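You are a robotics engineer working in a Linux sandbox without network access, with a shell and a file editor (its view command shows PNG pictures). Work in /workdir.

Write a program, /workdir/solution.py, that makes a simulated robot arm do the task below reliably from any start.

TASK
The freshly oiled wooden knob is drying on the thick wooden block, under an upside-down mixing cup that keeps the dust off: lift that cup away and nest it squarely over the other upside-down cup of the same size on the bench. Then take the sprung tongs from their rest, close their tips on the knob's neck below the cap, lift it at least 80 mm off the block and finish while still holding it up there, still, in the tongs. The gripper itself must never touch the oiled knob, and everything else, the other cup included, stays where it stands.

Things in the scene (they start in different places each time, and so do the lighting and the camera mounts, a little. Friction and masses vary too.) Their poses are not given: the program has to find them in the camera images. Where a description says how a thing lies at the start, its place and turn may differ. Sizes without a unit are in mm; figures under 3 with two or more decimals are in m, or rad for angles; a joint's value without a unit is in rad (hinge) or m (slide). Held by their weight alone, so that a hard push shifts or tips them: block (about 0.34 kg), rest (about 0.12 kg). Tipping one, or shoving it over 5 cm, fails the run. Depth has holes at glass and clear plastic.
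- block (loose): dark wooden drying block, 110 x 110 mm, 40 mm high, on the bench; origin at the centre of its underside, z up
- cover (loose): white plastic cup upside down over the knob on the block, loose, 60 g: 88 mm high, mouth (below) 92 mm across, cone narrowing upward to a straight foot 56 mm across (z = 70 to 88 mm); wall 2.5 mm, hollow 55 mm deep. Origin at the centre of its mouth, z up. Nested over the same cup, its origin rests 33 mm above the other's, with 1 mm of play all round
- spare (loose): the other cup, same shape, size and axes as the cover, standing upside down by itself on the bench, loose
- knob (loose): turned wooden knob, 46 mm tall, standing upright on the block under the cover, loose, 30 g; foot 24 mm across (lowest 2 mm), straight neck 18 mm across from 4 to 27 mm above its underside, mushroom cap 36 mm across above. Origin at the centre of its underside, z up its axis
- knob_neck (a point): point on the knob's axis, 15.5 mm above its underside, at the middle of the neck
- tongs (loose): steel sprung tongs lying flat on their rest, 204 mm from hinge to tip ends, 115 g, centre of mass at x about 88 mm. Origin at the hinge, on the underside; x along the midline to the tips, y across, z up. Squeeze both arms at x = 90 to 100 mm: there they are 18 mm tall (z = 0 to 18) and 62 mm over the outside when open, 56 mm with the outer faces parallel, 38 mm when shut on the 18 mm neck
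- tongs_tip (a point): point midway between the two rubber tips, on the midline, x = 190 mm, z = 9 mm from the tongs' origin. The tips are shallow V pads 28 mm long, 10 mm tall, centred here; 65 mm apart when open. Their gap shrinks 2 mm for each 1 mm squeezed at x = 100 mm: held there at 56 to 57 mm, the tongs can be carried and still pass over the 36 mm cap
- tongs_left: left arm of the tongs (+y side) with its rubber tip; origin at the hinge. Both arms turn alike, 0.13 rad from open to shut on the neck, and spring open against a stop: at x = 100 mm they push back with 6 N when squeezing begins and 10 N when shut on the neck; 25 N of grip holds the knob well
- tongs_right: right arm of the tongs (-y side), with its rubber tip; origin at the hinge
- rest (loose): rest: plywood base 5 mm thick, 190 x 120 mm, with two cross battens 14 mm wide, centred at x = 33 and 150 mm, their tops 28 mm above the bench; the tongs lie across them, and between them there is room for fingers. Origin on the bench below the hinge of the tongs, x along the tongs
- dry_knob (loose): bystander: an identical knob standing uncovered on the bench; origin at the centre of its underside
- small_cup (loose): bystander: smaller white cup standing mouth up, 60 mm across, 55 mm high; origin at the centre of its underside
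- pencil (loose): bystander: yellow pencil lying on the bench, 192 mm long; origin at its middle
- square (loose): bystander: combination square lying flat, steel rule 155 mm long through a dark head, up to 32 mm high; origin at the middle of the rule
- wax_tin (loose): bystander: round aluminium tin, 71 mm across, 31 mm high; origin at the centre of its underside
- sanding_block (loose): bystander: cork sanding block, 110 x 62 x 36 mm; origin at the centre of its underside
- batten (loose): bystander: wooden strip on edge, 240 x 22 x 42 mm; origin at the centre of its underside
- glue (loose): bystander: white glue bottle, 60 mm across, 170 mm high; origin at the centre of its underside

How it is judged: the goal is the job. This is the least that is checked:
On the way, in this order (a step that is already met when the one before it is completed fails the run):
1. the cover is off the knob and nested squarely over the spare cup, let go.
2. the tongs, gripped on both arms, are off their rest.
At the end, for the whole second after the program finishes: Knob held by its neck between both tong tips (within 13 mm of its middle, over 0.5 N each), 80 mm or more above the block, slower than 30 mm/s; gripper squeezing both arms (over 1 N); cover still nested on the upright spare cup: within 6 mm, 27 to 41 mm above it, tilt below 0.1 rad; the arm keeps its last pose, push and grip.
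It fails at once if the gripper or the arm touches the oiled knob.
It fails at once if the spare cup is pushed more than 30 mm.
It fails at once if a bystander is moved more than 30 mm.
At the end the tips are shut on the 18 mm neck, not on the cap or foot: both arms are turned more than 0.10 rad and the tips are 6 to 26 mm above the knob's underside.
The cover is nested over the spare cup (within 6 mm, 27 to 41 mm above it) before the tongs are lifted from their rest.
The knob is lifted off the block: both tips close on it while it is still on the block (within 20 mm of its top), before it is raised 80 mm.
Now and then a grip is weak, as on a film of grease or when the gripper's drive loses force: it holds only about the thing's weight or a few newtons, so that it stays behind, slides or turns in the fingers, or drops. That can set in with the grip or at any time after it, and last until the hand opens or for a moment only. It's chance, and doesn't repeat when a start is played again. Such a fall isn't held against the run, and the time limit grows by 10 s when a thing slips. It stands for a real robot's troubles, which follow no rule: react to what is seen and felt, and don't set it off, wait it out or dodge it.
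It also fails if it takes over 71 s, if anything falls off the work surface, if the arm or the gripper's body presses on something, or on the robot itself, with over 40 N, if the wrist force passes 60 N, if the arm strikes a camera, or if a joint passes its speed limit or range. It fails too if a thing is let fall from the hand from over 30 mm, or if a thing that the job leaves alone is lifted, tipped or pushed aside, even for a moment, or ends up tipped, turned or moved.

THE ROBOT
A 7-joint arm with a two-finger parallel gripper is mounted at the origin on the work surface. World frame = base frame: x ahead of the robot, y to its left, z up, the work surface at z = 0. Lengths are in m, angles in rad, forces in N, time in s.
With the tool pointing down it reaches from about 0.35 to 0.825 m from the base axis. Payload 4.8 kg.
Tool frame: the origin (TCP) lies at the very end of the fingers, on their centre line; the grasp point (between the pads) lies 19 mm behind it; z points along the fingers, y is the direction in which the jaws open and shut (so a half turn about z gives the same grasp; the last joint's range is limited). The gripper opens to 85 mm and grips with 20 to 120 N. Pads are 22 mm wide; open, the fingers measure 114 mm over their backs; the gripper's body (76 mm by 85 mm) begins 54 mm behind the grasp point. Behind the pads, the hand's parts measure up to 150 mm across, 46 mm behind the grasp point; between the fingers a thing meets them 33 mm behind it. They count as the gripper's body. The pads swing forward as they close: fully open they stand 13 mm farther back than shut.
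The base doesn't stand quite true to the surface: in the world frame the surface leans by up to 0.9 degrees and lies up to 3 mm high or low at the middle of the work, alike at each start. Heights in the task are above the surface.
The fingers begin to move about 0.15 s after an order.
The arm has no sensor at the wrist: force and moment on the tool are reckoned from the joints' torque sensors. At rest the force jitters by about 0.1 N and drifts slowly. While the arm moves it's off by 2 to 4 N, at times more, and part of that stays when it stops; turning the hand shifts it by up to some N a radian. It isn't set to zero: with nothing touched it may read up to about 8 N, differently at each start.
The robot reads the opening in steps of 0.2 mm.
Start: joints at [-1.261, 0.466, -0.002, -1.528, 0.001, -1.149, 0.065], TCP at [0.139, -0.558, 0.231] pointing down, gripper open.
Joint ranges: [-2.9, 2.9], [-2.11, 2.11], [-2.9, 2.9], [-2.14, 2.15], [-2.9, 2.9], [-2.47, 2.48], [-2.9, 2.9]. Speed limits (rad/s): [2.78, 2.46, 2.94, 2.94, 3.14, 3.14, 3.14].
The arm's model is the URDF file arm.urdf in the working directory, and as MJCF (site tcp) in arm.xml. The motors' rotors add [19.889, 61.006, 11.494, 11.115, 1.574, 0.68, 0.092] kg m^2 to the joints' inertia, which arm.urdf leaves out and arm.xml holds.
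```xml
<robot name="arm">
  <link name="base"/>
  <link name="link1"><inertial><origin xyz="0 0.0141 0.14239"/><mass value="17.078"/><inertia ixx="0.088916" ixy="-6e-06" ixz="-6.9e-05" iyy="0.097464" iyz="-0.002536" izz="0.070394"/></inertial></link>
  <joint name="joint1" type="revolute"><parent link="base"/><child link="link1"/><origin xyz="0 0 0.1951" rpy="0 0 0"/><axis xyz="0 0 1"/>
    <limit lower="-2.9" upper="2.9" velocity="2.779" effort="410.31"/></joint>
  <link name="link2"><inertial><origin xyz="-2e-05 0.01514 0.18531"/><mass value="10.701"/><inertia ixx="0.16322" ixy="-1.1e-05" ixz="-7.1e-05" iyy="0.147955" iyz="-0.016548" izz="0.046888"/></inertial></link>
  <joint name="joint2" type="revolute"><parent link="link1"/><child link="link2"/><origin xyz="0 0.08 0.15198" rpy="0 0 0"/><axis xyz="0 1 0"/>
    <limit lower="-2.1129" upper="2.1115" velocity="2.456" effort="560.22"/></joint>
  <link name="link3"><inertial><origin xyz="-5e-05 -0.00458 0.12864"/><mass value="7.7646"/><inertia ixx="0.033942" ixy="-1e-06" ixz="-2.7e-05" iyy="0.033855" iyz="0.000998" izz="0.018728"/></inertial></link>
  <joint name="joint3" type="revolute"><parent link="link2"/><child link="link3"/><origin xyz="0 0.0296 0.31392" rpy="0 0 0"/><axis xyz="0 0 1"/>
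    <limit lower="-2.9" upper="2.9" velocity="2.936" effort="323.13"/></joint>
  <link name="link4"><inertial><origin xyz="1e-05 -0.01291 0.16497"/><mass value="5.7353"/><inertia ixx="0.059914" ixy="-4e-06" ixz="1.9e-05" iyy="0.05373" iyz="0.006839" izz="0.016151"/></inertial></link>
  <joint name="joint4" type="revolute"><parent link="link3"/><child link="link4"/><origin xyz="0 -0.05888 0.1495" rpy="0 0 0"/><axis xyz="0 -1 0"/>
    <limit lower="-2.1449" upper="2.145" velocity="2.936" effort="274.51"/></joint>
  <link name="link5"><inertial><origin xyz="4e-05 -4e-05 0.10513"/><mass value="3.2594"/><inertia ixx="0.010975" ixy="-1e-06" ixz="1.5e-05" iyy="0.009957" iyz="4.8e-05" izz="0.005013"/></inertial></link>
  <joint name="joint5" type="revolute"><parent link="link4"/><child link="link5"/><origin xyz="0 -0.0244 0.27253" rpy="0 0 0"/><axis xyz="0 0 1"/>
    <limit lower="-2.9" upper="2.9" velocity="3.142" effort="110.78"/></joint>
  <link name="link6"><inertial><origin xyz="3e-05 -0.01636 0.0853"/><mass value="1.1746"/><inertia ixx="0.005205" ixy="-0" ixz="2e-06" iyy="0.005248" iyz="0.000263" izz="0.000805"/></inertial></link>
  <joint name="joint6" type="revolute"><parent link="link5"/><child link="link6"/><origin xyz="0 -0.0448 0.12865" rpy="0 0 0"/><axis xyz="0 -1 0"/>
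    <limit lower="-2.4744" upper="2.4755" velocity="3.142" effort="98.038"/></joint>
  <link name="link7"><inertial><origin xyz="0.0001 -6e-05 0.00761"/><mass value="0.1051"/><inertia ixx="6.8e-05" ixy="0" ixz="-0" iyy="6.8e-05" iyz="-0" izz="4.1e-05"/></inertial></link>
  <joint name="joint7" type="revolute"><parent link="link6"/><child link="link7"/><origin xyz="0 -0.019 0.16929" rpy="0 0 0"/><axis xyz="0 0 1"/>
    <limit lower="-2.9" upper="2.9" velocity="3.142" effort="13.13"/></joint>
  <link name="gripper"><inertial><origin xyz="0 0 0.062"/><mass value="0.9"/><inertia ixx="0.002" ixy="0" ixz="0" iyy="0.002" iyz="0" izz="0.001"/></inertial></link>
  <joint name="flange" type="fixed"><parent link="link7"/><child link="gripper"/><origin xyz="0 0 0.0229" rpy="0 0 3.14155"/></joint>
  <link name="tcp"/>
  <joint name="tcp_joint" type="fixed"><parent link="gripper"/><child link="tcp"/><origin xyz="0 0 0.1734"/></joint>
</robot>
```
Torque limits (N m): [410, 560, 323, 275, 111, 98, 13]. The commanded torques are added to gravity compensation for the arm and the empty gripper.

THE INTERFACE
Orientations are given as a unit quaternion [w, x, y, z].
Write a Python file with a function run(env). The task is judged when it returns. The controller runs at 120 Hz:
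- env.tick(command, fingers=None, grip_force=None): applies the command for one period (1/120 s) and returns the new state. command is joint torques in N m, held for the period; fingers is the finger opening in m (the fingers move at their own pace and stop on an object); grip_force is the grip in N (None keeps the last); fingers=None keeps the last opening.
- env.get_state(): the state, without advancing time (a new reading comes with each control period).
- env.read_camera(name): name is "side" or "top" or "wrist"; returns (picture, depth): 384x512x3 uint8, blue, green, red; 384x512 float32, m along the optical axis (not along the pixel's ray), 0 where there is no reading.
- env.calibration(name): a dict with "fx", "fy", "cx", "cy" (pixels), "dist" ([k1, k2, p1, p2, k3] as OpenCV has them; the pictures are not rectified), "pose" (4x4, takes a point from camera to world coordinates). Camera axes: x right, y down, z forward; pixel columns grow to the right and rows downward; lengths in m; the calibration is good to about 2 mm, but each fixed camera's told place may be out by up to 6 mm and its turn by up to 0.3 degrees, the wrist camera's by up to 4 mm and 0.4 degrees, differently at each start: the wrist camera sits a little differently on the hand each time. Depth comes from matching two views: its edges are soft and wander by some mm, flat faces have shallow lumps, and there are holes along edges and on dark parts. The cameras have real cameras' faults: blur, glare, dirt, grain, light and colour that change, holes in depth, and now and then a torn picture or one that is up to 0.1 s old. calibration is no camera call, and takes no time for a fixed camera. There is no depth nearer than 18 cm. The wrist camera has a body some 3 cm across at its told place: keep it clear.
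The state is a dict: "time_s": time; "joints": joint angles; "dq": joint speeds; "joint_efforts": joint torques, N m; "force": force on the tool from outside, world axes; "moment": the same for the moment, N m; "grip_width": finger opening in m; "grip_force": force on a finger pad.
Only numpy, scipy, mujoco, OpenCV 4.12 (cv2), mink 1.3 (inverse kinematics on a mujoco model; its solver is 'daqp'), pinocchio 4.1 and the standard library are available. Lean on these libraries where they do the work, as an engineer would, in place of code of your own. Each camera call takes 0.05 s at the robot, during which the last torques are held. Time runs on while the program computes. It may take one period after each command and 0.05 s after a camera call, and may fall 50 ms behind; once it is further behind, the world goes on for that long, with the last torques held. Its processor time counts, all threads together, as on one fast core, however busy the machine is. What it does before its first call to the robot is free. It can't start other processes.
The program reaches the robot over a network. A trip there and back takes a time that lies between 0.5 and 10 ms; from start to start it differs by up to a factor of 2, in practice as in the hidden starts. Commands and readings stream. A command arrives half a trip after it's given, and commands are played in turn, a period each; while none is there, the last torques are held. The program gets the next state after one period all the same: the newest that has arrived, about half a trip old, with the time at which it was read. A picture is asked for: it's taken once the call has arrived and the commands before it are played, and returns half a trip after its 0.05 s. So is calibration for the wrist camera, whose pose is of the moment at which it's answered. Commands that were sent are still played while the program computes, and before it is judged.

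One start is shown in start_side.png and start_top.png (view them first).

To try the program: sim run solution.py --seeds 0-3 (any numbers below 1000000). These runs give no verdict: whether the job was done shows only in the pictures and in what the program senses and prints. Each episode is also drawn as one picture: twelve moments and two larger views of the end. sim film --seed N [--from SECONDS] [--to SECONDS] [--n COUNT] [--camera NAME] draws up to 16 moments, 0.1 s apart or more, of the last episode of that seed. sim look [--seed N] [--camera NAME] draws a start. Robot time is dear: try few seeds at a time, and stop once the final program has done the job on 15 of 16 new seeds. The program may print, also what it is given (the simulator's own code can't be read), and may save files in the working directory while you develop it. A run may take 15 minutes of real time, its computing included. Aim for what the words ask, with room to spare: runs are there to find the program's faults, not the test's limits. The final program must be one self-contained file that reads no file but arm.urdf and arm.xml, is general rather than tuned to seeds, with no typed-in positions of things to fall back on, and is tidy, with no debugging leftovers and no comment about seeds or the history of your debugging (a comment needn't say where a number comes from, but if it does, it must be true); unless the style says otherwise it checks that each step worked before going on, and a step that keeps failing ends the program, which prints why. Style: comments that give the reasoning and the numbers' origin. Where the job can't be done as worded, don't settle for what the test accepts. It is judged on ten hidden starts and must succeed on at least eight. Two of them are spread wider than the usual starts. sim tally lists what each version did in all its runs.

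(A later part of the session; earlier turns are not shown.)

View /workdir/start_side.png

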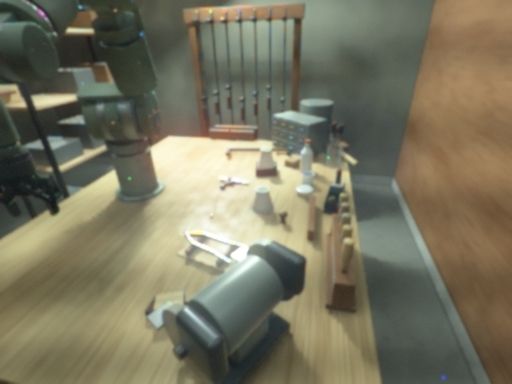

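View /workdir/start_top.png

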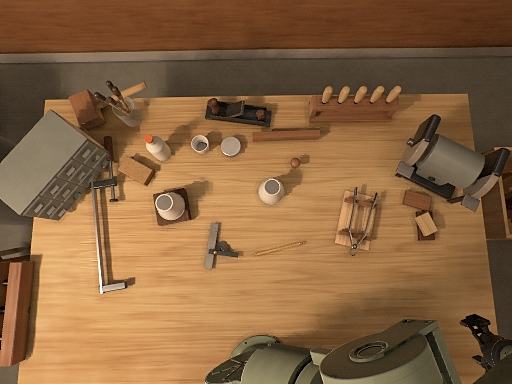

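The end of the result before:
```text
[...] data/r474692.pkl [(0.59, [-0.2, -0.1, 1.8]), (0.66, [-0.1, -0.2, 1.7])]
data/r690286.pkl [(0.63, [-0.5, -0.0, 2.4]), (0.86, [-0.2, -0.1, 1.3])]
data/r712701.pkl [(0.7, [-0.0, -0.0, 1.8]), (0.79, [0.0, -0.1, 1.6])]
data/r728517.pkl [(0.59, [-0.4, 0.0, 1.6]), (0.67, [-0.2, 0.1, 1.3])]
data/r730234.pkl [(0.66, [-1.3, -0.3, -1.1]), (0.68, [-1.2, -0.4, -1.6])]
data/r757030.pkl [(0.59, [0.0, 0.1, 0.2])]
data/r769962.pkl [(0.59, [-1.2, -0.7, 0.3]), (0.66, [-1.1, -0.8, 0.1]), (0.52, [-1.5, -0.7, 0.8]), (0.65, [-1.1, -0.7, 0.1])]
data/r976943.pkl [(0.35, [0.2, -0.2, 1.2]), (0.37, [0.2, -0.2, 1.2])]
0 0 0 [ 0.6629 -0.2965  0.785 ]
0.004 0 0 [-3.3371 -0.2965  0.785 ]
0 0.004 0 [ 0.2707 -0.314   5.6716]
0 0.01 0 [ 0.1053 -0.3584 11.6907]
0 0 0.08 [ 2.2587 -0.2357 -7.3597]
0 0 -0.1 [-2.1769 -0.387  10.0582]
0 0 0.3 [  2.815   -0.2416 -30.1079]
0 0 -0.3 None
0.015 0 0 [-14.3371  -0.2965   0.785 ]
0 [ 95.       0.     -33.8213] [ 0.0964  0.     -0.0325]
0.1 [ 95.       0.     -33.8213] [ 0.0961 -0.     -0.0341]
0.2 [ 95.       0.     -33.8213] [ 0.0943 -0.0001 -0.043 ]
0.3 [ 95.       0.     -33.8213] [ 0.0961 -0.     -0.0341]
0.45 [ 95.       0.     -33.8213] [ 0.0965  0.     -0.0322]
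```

```bash
cd /workdir; sed -n '1,75p' solution.py; awk 'length>118' solution.py; python - <<'E'
import ast,re
s=open('/workdir/solution.py').read();t=ast.parse(s)
names=[n.name for n in ast.walk(t) if isinstance(n,(ast.FunctionDef,ast.ClassDef))]+[x.id for n in t.body if isinstance(n,ast.Assign) for tg in n.targets for x in ast.walk(tg) if isinstance(x,ast.Name)]
print('unused:',[n for n in names if len(re.findall(r'\b'+n+r'\b',s))<2])
E
sim run solution.py --seeds 200-207
```

```text
"""Nest the cover over the spare cup, then lift the oiled knob with the sprung tongs.

1. The top camera finds both cups and the tongs roughly, and maps everything that is in the way.
2. The wrist camera looks at the cups from four sides. That measures them, and also the camera's
   own mount and the lean of the bench, which are told too loosely for a nest with 1 mm of play.
3. The cover is gripped by its foot and lowered over the spare cup until it is felt to seat.
4. The tongs are carried half shut, brought in under the cap, shut on the neck and raised.

Every step is checked by sight or feel. After a slip the thing is put down or found again, and
gripped afresh. Poses are 4x4 matrices in the bench frame (z = 0 on the bench) unless named otherwise.
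"""
import cv2
import mink
import mujoco
import numpy as np
from numpy.linalg import inv, norm
from scipy import ndimage
from scipy.interpolate import CubicSpline
from scipy.optimize import least_squares
from scipy.spatial import cKDTree
from scipy.spatial.distance import cdist
from scipy.spatial.transform import Rotation

cv2.setNumThreads(1)    # all threads' time is charged, so more of them gain nothing
MM = 1e-3
DT = 1 / 120
ATTEMPTS = 4

# Sizes from the task text.
CUP_HEIGHT, CUP_FOOT, NEST_RISE, BLOCK_HEIGHT = 88 * MM, 56 * MM, 33 * MM, 40 * MM
KNOB_HEIGHT, NECK_HEIGHT, CAP_RADIUS = 46 * MM, 15.5 * MM, 18 * MM
OPEN = 85 * MM
TONGS_OPEN, TONGS_CARRY, TONGS_SHUT = 62 * MM, 56 * MM, 38 * MM

# Shapes. What the text leaves out was measured in the wrist camera's depth: the cup's lip, the dome
# of the cap, and the middle line (x, y) and top edge (x, z) of an arm of the open tongs. Profiles are
# (radius, height), from the bottom up.
CUP_PROFILE = np.array([(47.3, 0), (47.3, 3.3), (45.1, 3.6), (28, 70), (28, 88), (0, 88)]) * MM
CAP_WIDEST = 34 * MM
KNOB_PROFILE = np.array([(12, 0), (9, 4), (9, 27), (17, 29), (18, 34), (17.3, 37), (15.5, 40),
                         (13, 42.5), (9, 44.6), (5, 45.7), (0, 46)]) * MM
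TONGS_LINE = np.array([(0, 3.5), (48, 27.2), (136, 29.6), (170, 36), (199, 37)]) * MM
TONGS_TOP = np.array([(134, 18), (138, 15.5), (171, 15.5), (175, 14)]) * MM
# Points on the edges that outline the held tongs in the wrist camera, given for open arms: inside
# of the left arm, outside of the right arm, and the ends of both tips.
TONGS_OUTLINE = np.array([
    (122, 27.9, 0), (132, 28, 0), (148, 30.3, 2.5), (164, 33.5, 2.5), (182, 32.7, 4), (194, 34, 4),
    (126, -31.8, 18), (136, -32, 18), (150, -34.5, 15.5), (165, -37, 15.5), (180, -39.2, 15.5),
    (194, -40.7, 15.5), (200.3, 35.5, 14), (200.3, 37, 14), (200.3, -33.5, 14), (200.3, -35, 14)]) * MM

# In the zone meant for squeezing, near the centre of mass (88 mm), since the half shut tongs are
# held by no more than their own spring.
TONGS_GRIP_X = 92 * MM
# Where the neck must be in the carried tongs. The tips' middle is at x = 190 mm, but the arms turn
# under the pads as they shut, which draws the tongs back by about 3 mm.
TONGS_PINCH = np.array([187, 0, 9]) * MM
# The tongs come in on a slant from this far before the pinch. They never swing over the knob, which
# they would knock over if they fell, and the block is far enough below for their outline to show.
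TONGS_STANDOFF = np.array([-60, 0, 78]) * MM
CUP_OPENING, TONGS_OPENING = CUP_FOOT + 16 * MM, TONGS_OPEN + 14 * MM    # for the way down
CARRY_HEIGHT = 113 * MM             # of the cover's mouth: 25 mm over the spare cup, 27 over the knob
CUP_GRIP, TONGS_GRIP = 25.0, 35.0   # N; 25 N is said to hold the knob well
LIFT = 100 * MM                     # 80 mm are asked for
MID_REACH = 0.59                    # halfway between the stated 0.35 and 0.825 m


class Failure(Exception):
    """The job cannot go on; the message says why."""


class Setback(Exception):
    """One attempt at a step went wrong; another may work."""


# ---------------------------------------------------------------- geometry
unused: ['run']
seed 200: ran (29.16 s, 0.21 s of it while the program computed)
  peaks (forces smoothed over 0.04 s; joint_speed as a share of its limit): {'wrist_N': 10.1, 'joint_speed': 0.75}
  printed:
      0.0 s  survey scores: cover 0.94, spare 0.97, tongs 0.29
      8.5 s  cups measured; the views agree within 0.2 mm
     16.5 s  cover nested, [ 0.3 -0.1 33. ] mm from the spare cup
     19.2 s  tongs at [ 0.366 -0.34   0.027], yaw -0.73, tilt 0.02
     27.9 s  done: the knob is held 102 mm above the block
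seed 201: ran (28.72 s, 0.27 s of it while the program computed)
  peaks (forces smoothed over 0.04 s; joint_speed as a share of its limit): {'wrist_N': 8.64, 'joint_speed': 0.74}
  printed:
      0.0 s  survey scores: cover 0.95, spare 0.96, tongs 0.26
      8.3 s  cups measured; the views agree within 0.3 mm
     16.0 s  cover nested, [ 0.3 -0.4 33. ] mm from the spare cup
     18.7 s  tongs at [ 0.403 -0.43   0.028], yaw 0.16, tilt 0.02
     27.4 s  done: the knob is held 97 mm above the block
seed 202: ran (29.33 s, 0.21 s of it while the program computed)
  peaks (forces smoothed over 0.04 s; joint_speed as a share of its limit): {'wrist_N': 9.33, 'joint_speed': 0.75}
  printed:
      0.0 s  survey scores: cover 0.96, spare 0.94, tongs 0.28
      8.6 s  cups measured; the views agree within 0.2 mm
     16.7 s  cover nested, [ 0.4 -0.5 33. ] mm from the spare cup
     19.4 s  tongs at [ 0.33  -0.304  0.028], yaw -0.26, tilt 0.02
     28.0 s  done: the knob is held 98 mm above the block
seed 203: ran (29.28 s, 0.21 s of it while the program computed)
  peaks (forces smoothed over 0.04 s; joint_speed as a share of its limit): {'wrist_N': 9.31, 'joint_speed': 0.75}
  printed:
      0.0 s  survey scores: cover 0.95, spare 0.95, tongs 0.27
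      8.7 s  cups measured; the views agree within 0.3 mm
     16.8 s  cover nested, [ 0.1 -0.4 32.9] mm from the spare cup
     19.5 s  tongs at [ 0.461 -0.352  0.028], yaw 0.27, tilt 0.02
     28.0 s  done: the knob is held 97 mm above the block
seed 204: ran (29.33 s, 0.17 s of it while the program computed)
  peaks (forces smoothed over 0.04 s; joint_speed as a share of its limit): {'wrist_N': 8.29, 'joint_speed': 0.75}
  printed:
      0.0 s  survey scores: cover 0.96, spare 0.94, tongs 0.28
      8.6 s  cups measured; the views agree within 0.1 mm
     16.4 s  cover nested, [ 0.5 -0.4 33.1] mm from the spare cup
     19.1 s  tongs at [ 0.486 -0.304  0.027], yaw 0.35, tilt 0.02
     28.0 s  done: the knob is held 95 mm above the block
seed 205: ran (28.92 s, 0.2 s of it while the program computed)
  peaks (forces smoothed over 0.04 s; joint_speed as a share of its limit): {'wrist_N': 9.6, 'joint_speed': 0.74}
  printed:
      0.0 s  survey scores: cover 0.90, spare 0.90, tongs 0.31
      8.6 s  cups measured; the views agree within 0.1 mm
     16.4 s  cover nested, [ 0.2 -0.4 32.9] mm from the spare cup
     19.0 s  tongs at [ 0.343 -0.276  0.027], yaw -0.19, tilt 0.02
     27.6 s  done: the knob is held 99 mm above the block
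seed 206: ran (29.32 s, 0.32 s of it while the program computed)
  peaks (forces smoothed over 0.04 s; joint_speed as a share of its limit): {'wrist_N': 9.79, 'joint_speed': 0.74}
  printed:
      0.0 s  survey scores: cover 0.94, spare 0.96, tongs 0.29
      8.6 s  cups measured; the views agree within 0.3 mm
     16.4 s  cover nested, [ 0.1 -0.7 33. ] mm from the spare cup
     19.2 s  tongs at [ 0.304 -0.337  0.028], yaw -0.48, tilt 0.02
     28.0 s  done: the knob is held 97 mm above the block
seed 207: ran (29.33 s, 0.29 s of it while the program computed)
  peaks (forces smoothed over 0.04 s; joint_speed as a share of its limit): {'wrist_N': 11.87, 'joint_speed': 0.75}
  printed:
      0.0 s  survey scores: cover 0.94, spare 0.96, tongs 0.31
      8.8 s  cups measured; the views agree within 0.2 mm
     17.0 s  cover nested, [ 0.3 -0.1 33. ] mm from the spare cup
     19.6 s  tongs at [ 0.375 -0.264  0.028], yaw 0.09, tilt 0.02
     28.0 s  done: the knob is held 95 mm above the block
seed 200 drawn, picture: /workdir/pics/film_41_200.png
seed 201 drawn, picture: /workdir/pics/film_41_201.png
seed 202 drawn, picture: /workdir/pics/film_41_202.png
seed 203 drawn, picture: /workdir/pics/film_41_203.png
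seed 204 drawn, picture: /workdir/pics/film_41_204.png
seed 205 drawn, picture: /workdir/pics/film_41_205.png
seed 206 drawn, picture: /workdir/pics/film_41_206.png
seed 207 drawn, picture: /workdir/pics/film_41_207.png
8 run
```

```bash
cd /workdir; sim run solution.py --seeds 208-215 | grep -v -e survey -e drawn; python -c "
import cv2,numpy as np,glob
I=[cv2.imread(glob.glob(f'pics/film_*_{s}.png')[0])[675:] for s in range(200,216)]
for n,J in (('m.png',I[:8]),('m2.png',I[8:])): cv2.imwrite(n,cv2.resize(np.vstack([np.hstack(J[i:i+2]) for i in range(0,8,2)]),None,fx=.83,fy=.83,interpolation=cv2.INTER_AREA))"; sim tally | tail -30
```

View /workdir/m.png

View /workdir/m2.png

```text
seed 208: ran (29.52 s, 0.28 s of it while the program computed)
  peaks (forces smoothed over 0.04 s; joint_speed as a share of its limit): {'wrist_N': 7.07, 'joint_speed': 0.74}
  printed:
      8.5 s  cups measured; the views agree within 0.2 mm
     16.2 s  cover nested, [ 0.1 -0.5 33. ] mm from the spare cup
     19.1 s  tongs at [ 0.332 -0.358  0.028], yaw -0.17, tilt 0.03
     28.2 s  done: the knob is held 101 mm above the block
seed 209: ran (31.41 s, 0.27 s of it while the program computed)
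  peaks (forces smoothed over 0.04 s; joint_speed as a share of its limit): {'wrist_N': 10.13, 'joint_speed': 0.74}
  printed:
      8.7 s  cups measured; the views agree within 0.1 mm
     16.8 s  cover nested, [ 0.1 -0.1 33. ] mm from the spare cup
     20.1 s  tongs at [ 0.432 -0.239  0.028], yaw -0.14, tilt 0.02
     30.1 s  done: the knob is held 104 mm above the block
seed 210: ran (30.76 s, 0.27 s of it while the program computed)
  peaks (forces smoothed over 0.04 s; joint_speed as a share of its limit): {'wrist_N': 9.42, 'joint_speed': 0.75}
  printed:
      8.3 s  cups measured; the views agree within 0.2 mm
     16.2 s  cover nested, [ 0.1 -0.1 32.9] mm from the spare cup
     19.4 s  tongs at [ 0.319 -0.314  0.028], yaw 0.03, tilt 0.02
     29.5 s  done: the knob is held 98 mm above the block
seed 211: ran (29.29 s, 0.27 s of it while the program computed)
  peaks (forces smoothed over 0.04 s; joint_speed as a share of its limit): {'wrist_N': 11.12, 'joint_speed': 0.75}
  printed:
      8.7 s  cups measured; the views agree within 0.3 mm
     16.6 s  cover nested, [ 0.  -0.4 33. ] mm from the spare cup
     19.2 s  tongs at [ 0.397 -0.28   0.027], yaw -0.33, tilt 0.02
     28.0 s  done: the knob is held 95 mm above the block
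seed 212: ran (31.7 s, 0.16 s of it while the program computed)
  peaks (forces smoothed over 0.04 s; joint_speed as a share of its limit): {'wrist_N': 10.03, 'joint_speed': 0.75}
  printed:
      8.8 s  cups measured; the views agree within 0.2 mm
     16.7 s  cover nested, [-0.1 -0.3 32.9] mm from the spare cup
     20.2 s  tongs at [ 0.311 -0.344  0.028], yaw -0.42, tilt 0.02
     30.4 s  done: the knob is held 94 mm above the block
seed 213: ran (31.73 s, 0.22 s of it while the program computed)
  peaks (forces smoothed over 0.04 s; joint_speed as a share of its limit): {'wrist_N': 6.93, 'joint_speed': 0.75}
  printed:
      9.0 s  cups measured; the views agree within 0.1 mm
     16.9 s  cover nested, [ 0.  -0.3 33. ] mm from the spare cup
     20.2 s  tongs at [ 0.468 -0.228  0.028], yaw -0.06, tilt 0.03
     30.4 s  done: the knob is held 103 mm above the block
seed 214: ran (29.29 s, 0.12 s of it while the program computed)
  peaks (forces smoothed over 0.04 s; joint_speed as a share of its limit): {'wrist_N': 6.34, 'joint_speed': 0.75}
  printed:
      8.5 s  cups measured; the views agree within 0.3 mm
     16.5 s  cover nested, [ 0.3 -0.2 33. ] mm from the spare cup
     19.2 s  tongs at [ 0.374 -0.339  0.028], yaw -0.44, tilt 0.03
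     28.0 s  done: the knob is held 102 mm above the block
seed 215: ran (29.39 s, 0.25 s of it while the program computed)
  peaks (forces smoothed over 0.04 s; joint_speed as a share of its limit): {'wrist_N': 10.69, 'joint_speed': 0.74}
  printed:
      8.7 s  cups measured; the views agree within 0.2 mm
     16.6 s  cover nested, [ 0.3 -0.4 33. ] mm from the spare cup
     19.3 s  tongs at [ 0.409 -0.302  0.028], yaw -0.48, tilt 0.02
     28.1 s  done: the knob is held 108 mm above the block
8 run
versions 1-4: 8 runs
version 5, dev/recorded.py: 8 runs, on seeds 4-11; peak wrist force 11 N, highest fall 0 mm, largest shift of a thing to be left alone 0 mm
version 6, dev/faulty.py: 1 runs, on seeds 0; peak wrist force 5 N, highest fall 18 mm, largest shift of a thing to be left alone 8 mm
version 7, dev/faulty.py: 1 runs, on seeds 2; peak wrist force 9 N, highest fall 20 mm, largest shift of a thing to be left alone 1 mm
version 8, dev/faulty.py: 1 runs, on seeds 0; peak wrist force 10 N, highest fall 100 mm, largest shift of a thing to be left alone 8 mm
version 9, dev/faulty.py: 1 runs, on seeds 12; peak wrist force 9 N, highest fall 47 mm, largest shift of a thing to be left alone 3 mm
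version 10, dev/faulty.py: 1 runs, on seeds 13; peak wrist force 9 N, highest fall 0 mm, largest shift of a thing to be left alone 0 mm
version 11, dev/faulty.py: 1 runs, on seeds 14; peak wrist force 7 N, highest fall 105 mm, largest shift of a thing to be left alone 0 mm
version 12, dev/faulty.py: 1 runs, on seeds 15; peak wrist force 6 N, highest fall 0 mm, largest shift of a thing to be left alone 0 mm
version 13, dev/faulty.py: 1 runs, on seeds 16; peak wrist force 7 N, highest fall 15 mm, largest shift of a thing to be left alone 7 mm
version 14, dev/faulty.py: 1 runs, on seeds 9; peak wrist force 13 N, highest fall 84 mm, largest shift of a thing to be left alone 2 mm
version 15, solution.py: 8 runs, on seeds 100-107; peak wrist force 12 N, highest fall 0 mm, largest shift of a thing to be left alone 0 mm
version 16, solution.py as it stands: 16 runs, on seeds 200-215; peak wrist force 12 N, highest fall 0 mm, largest shift of a thing to be left alone 0 mm
```

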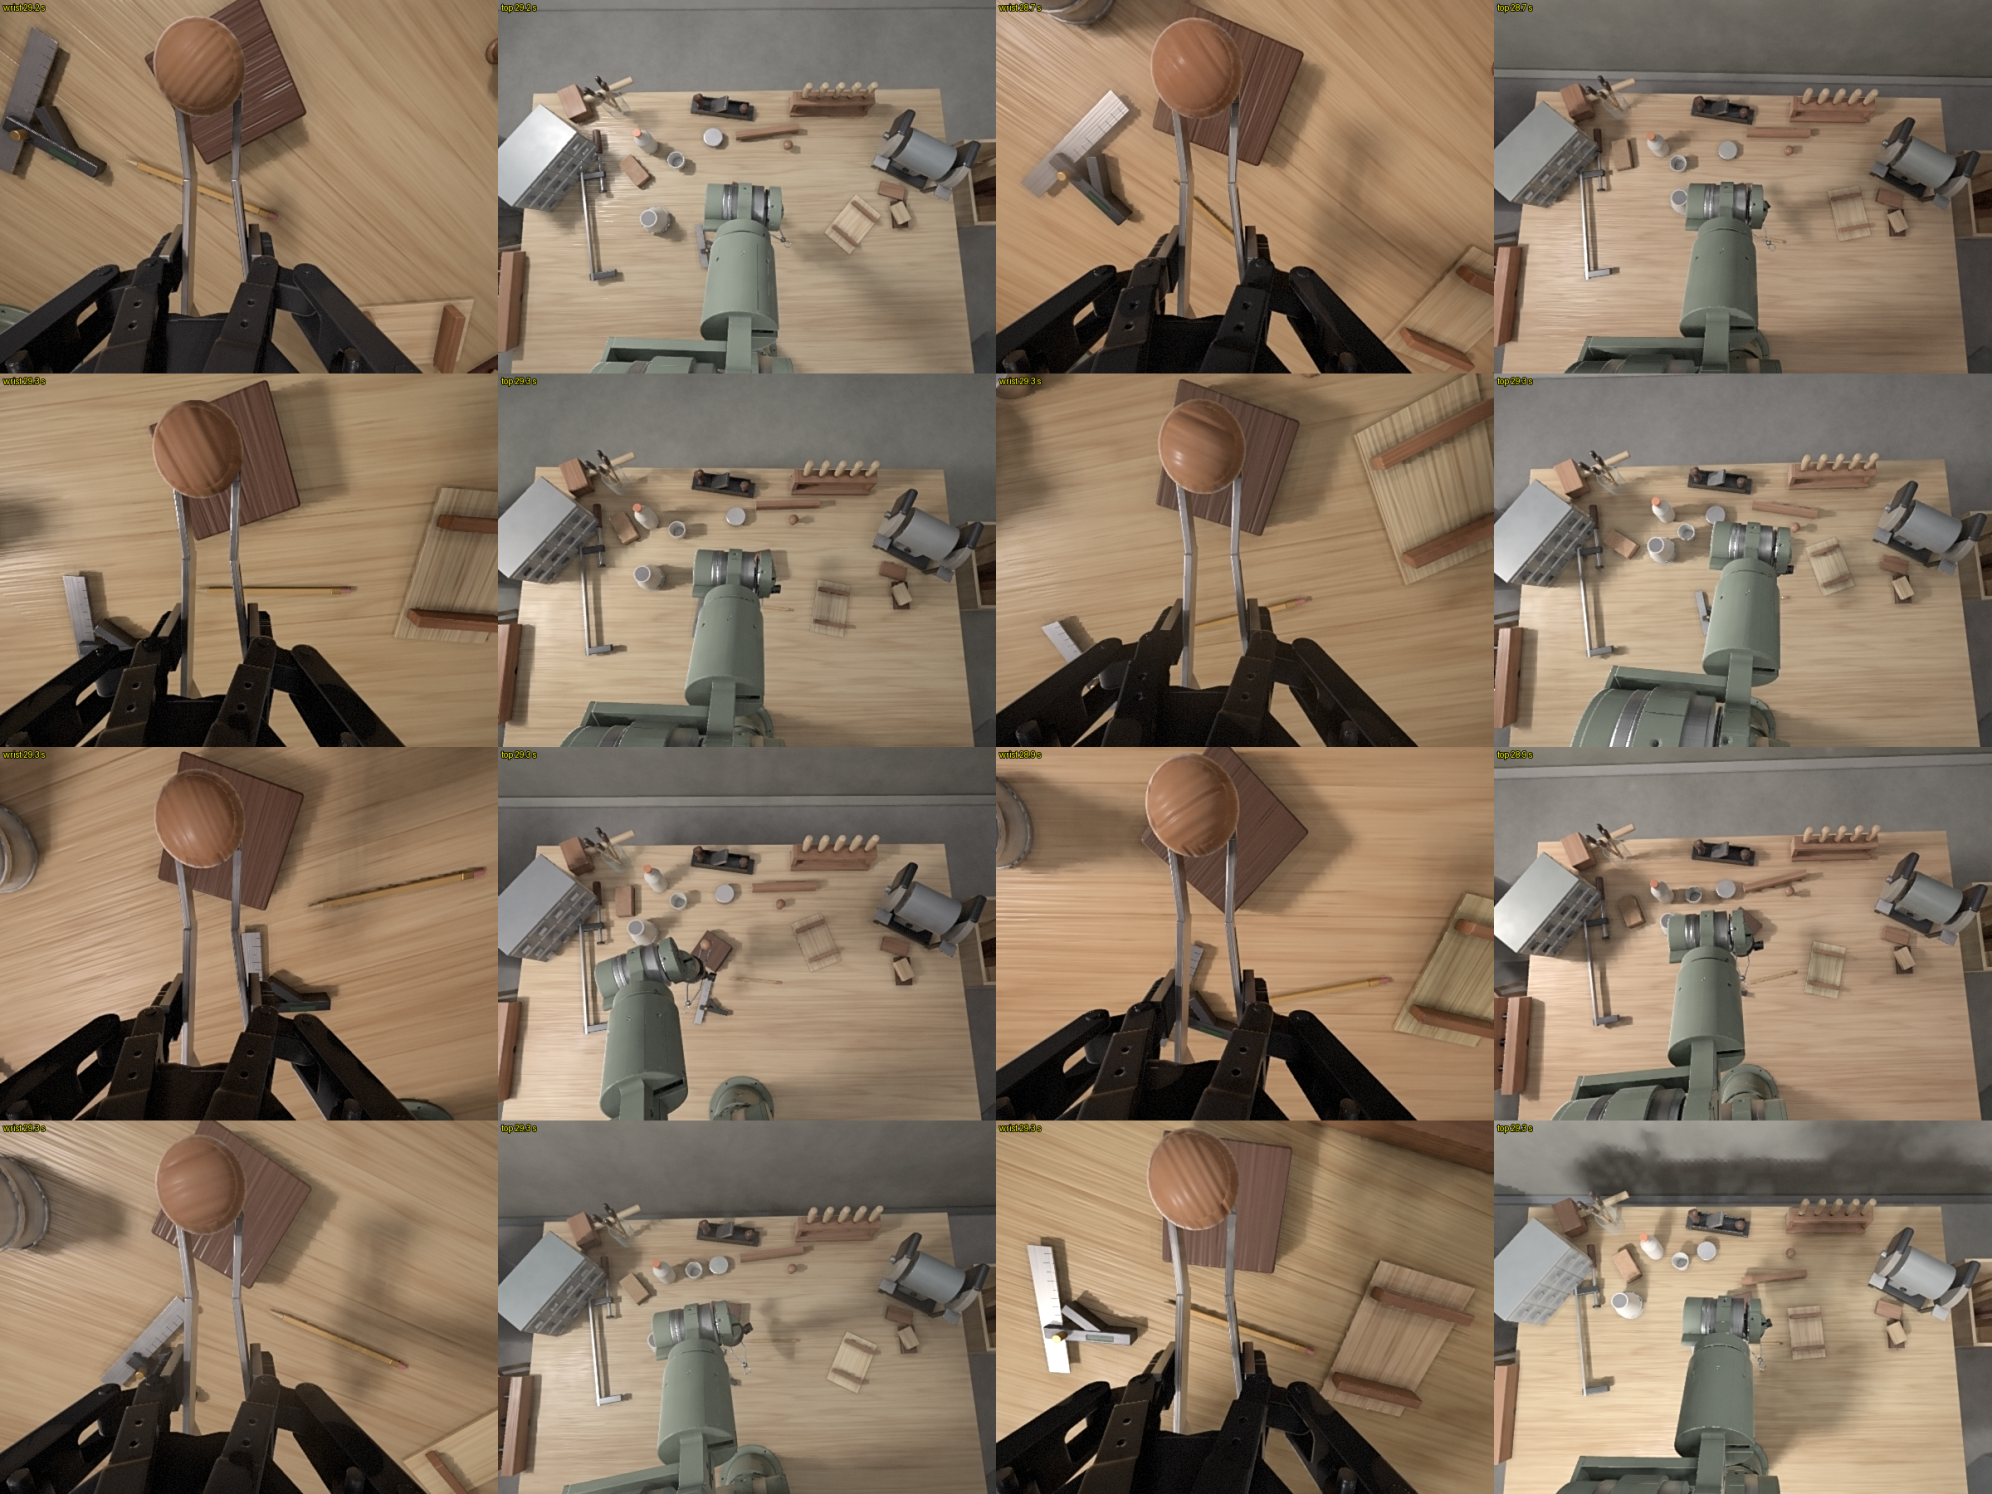

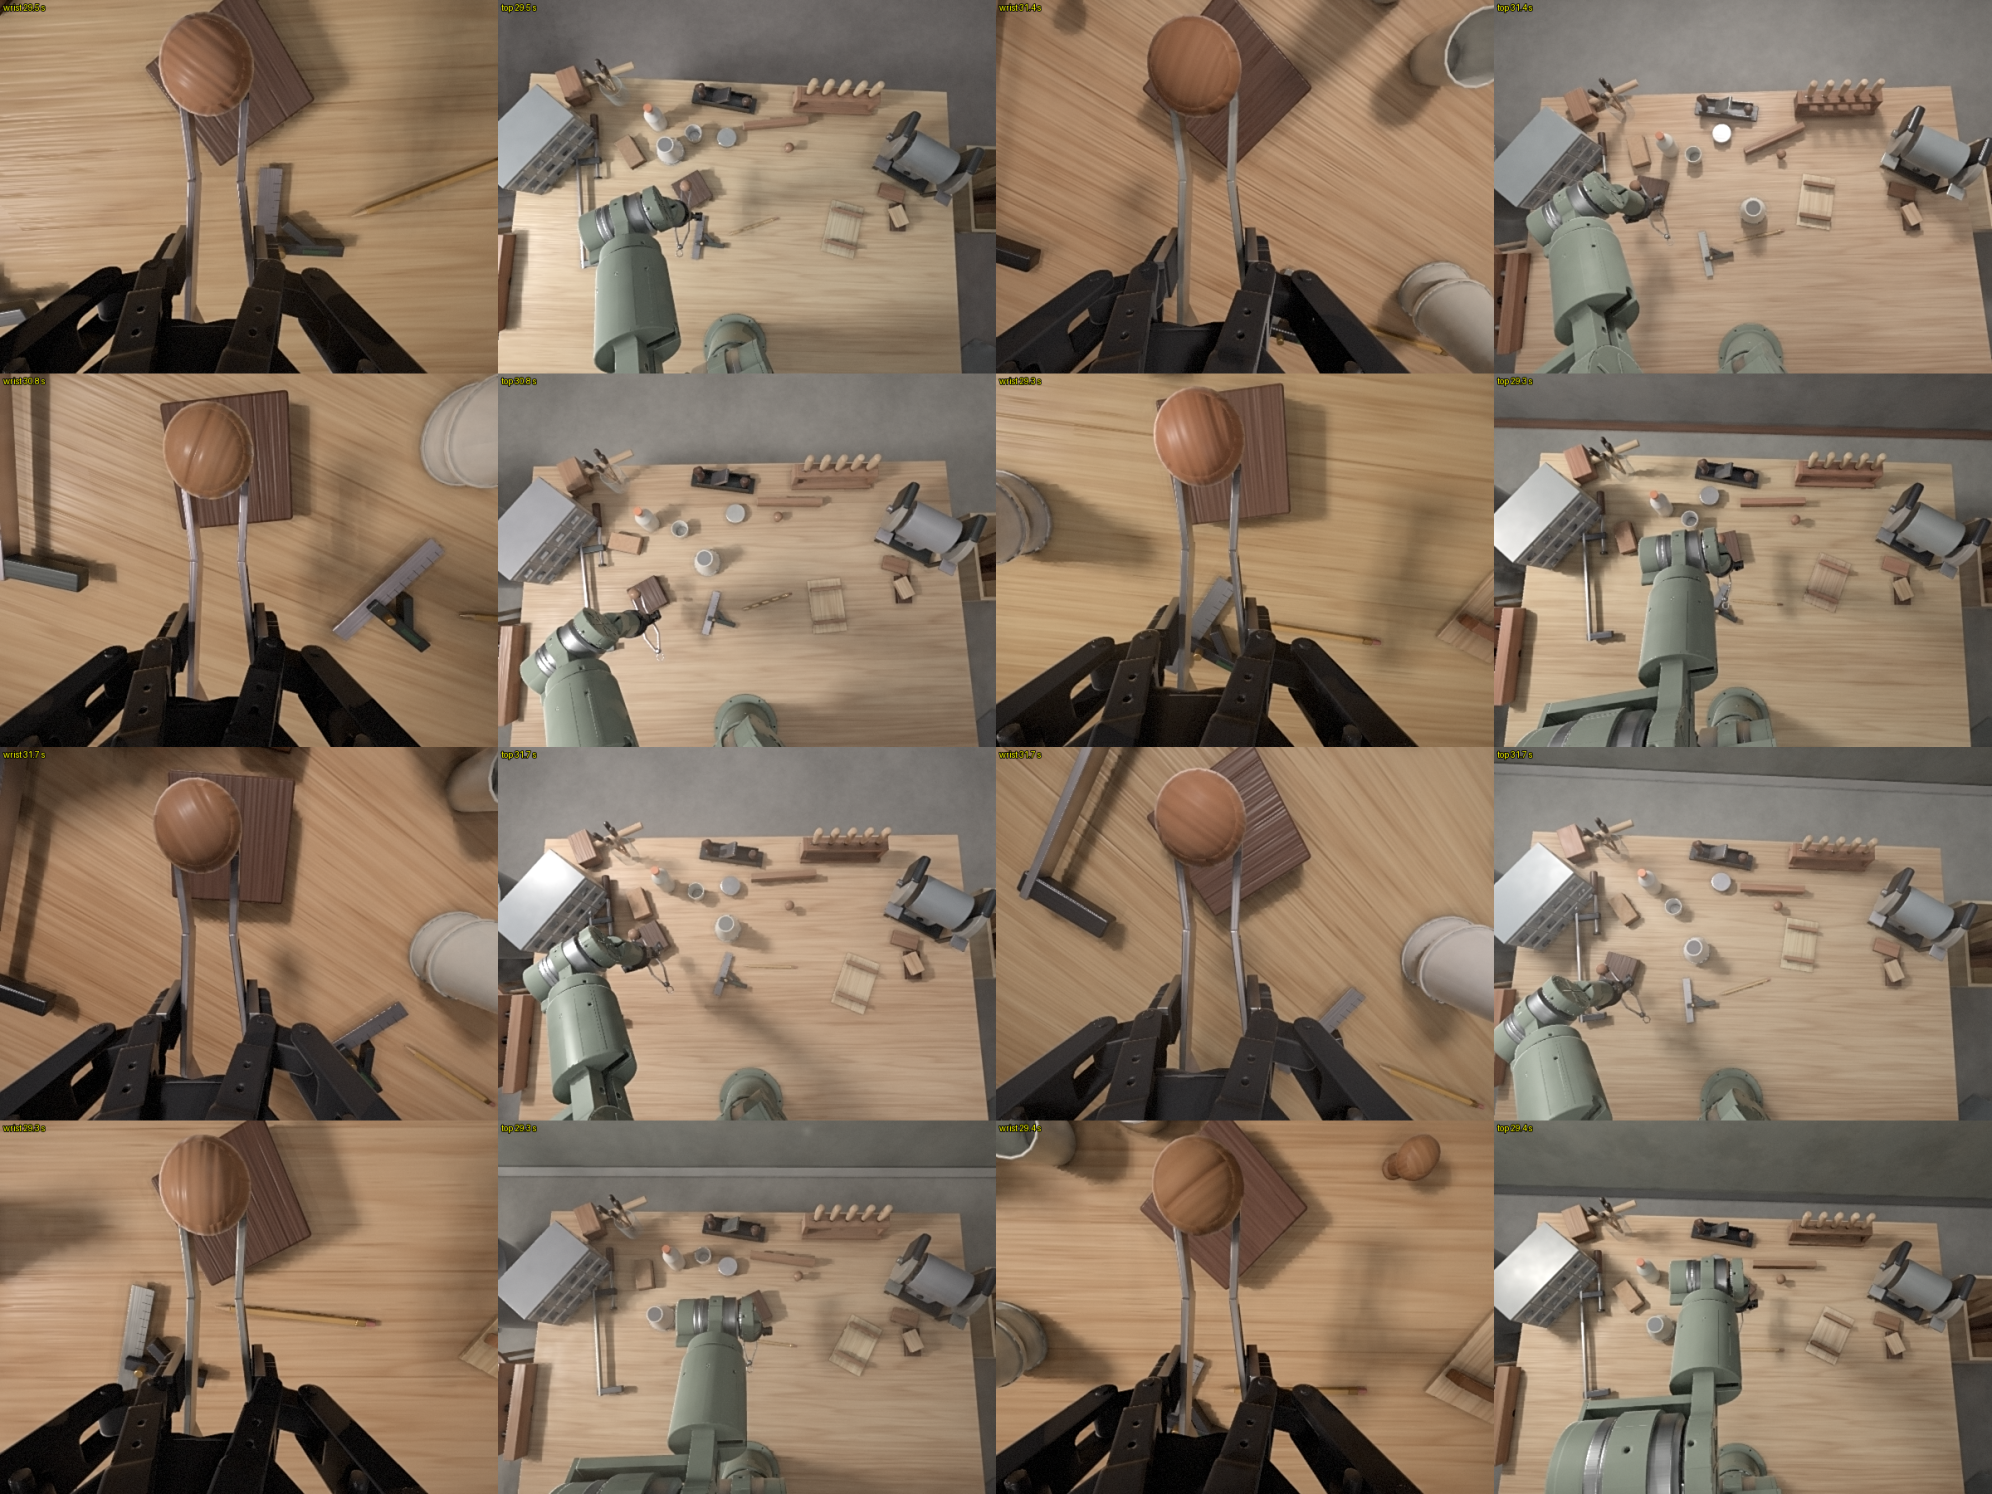

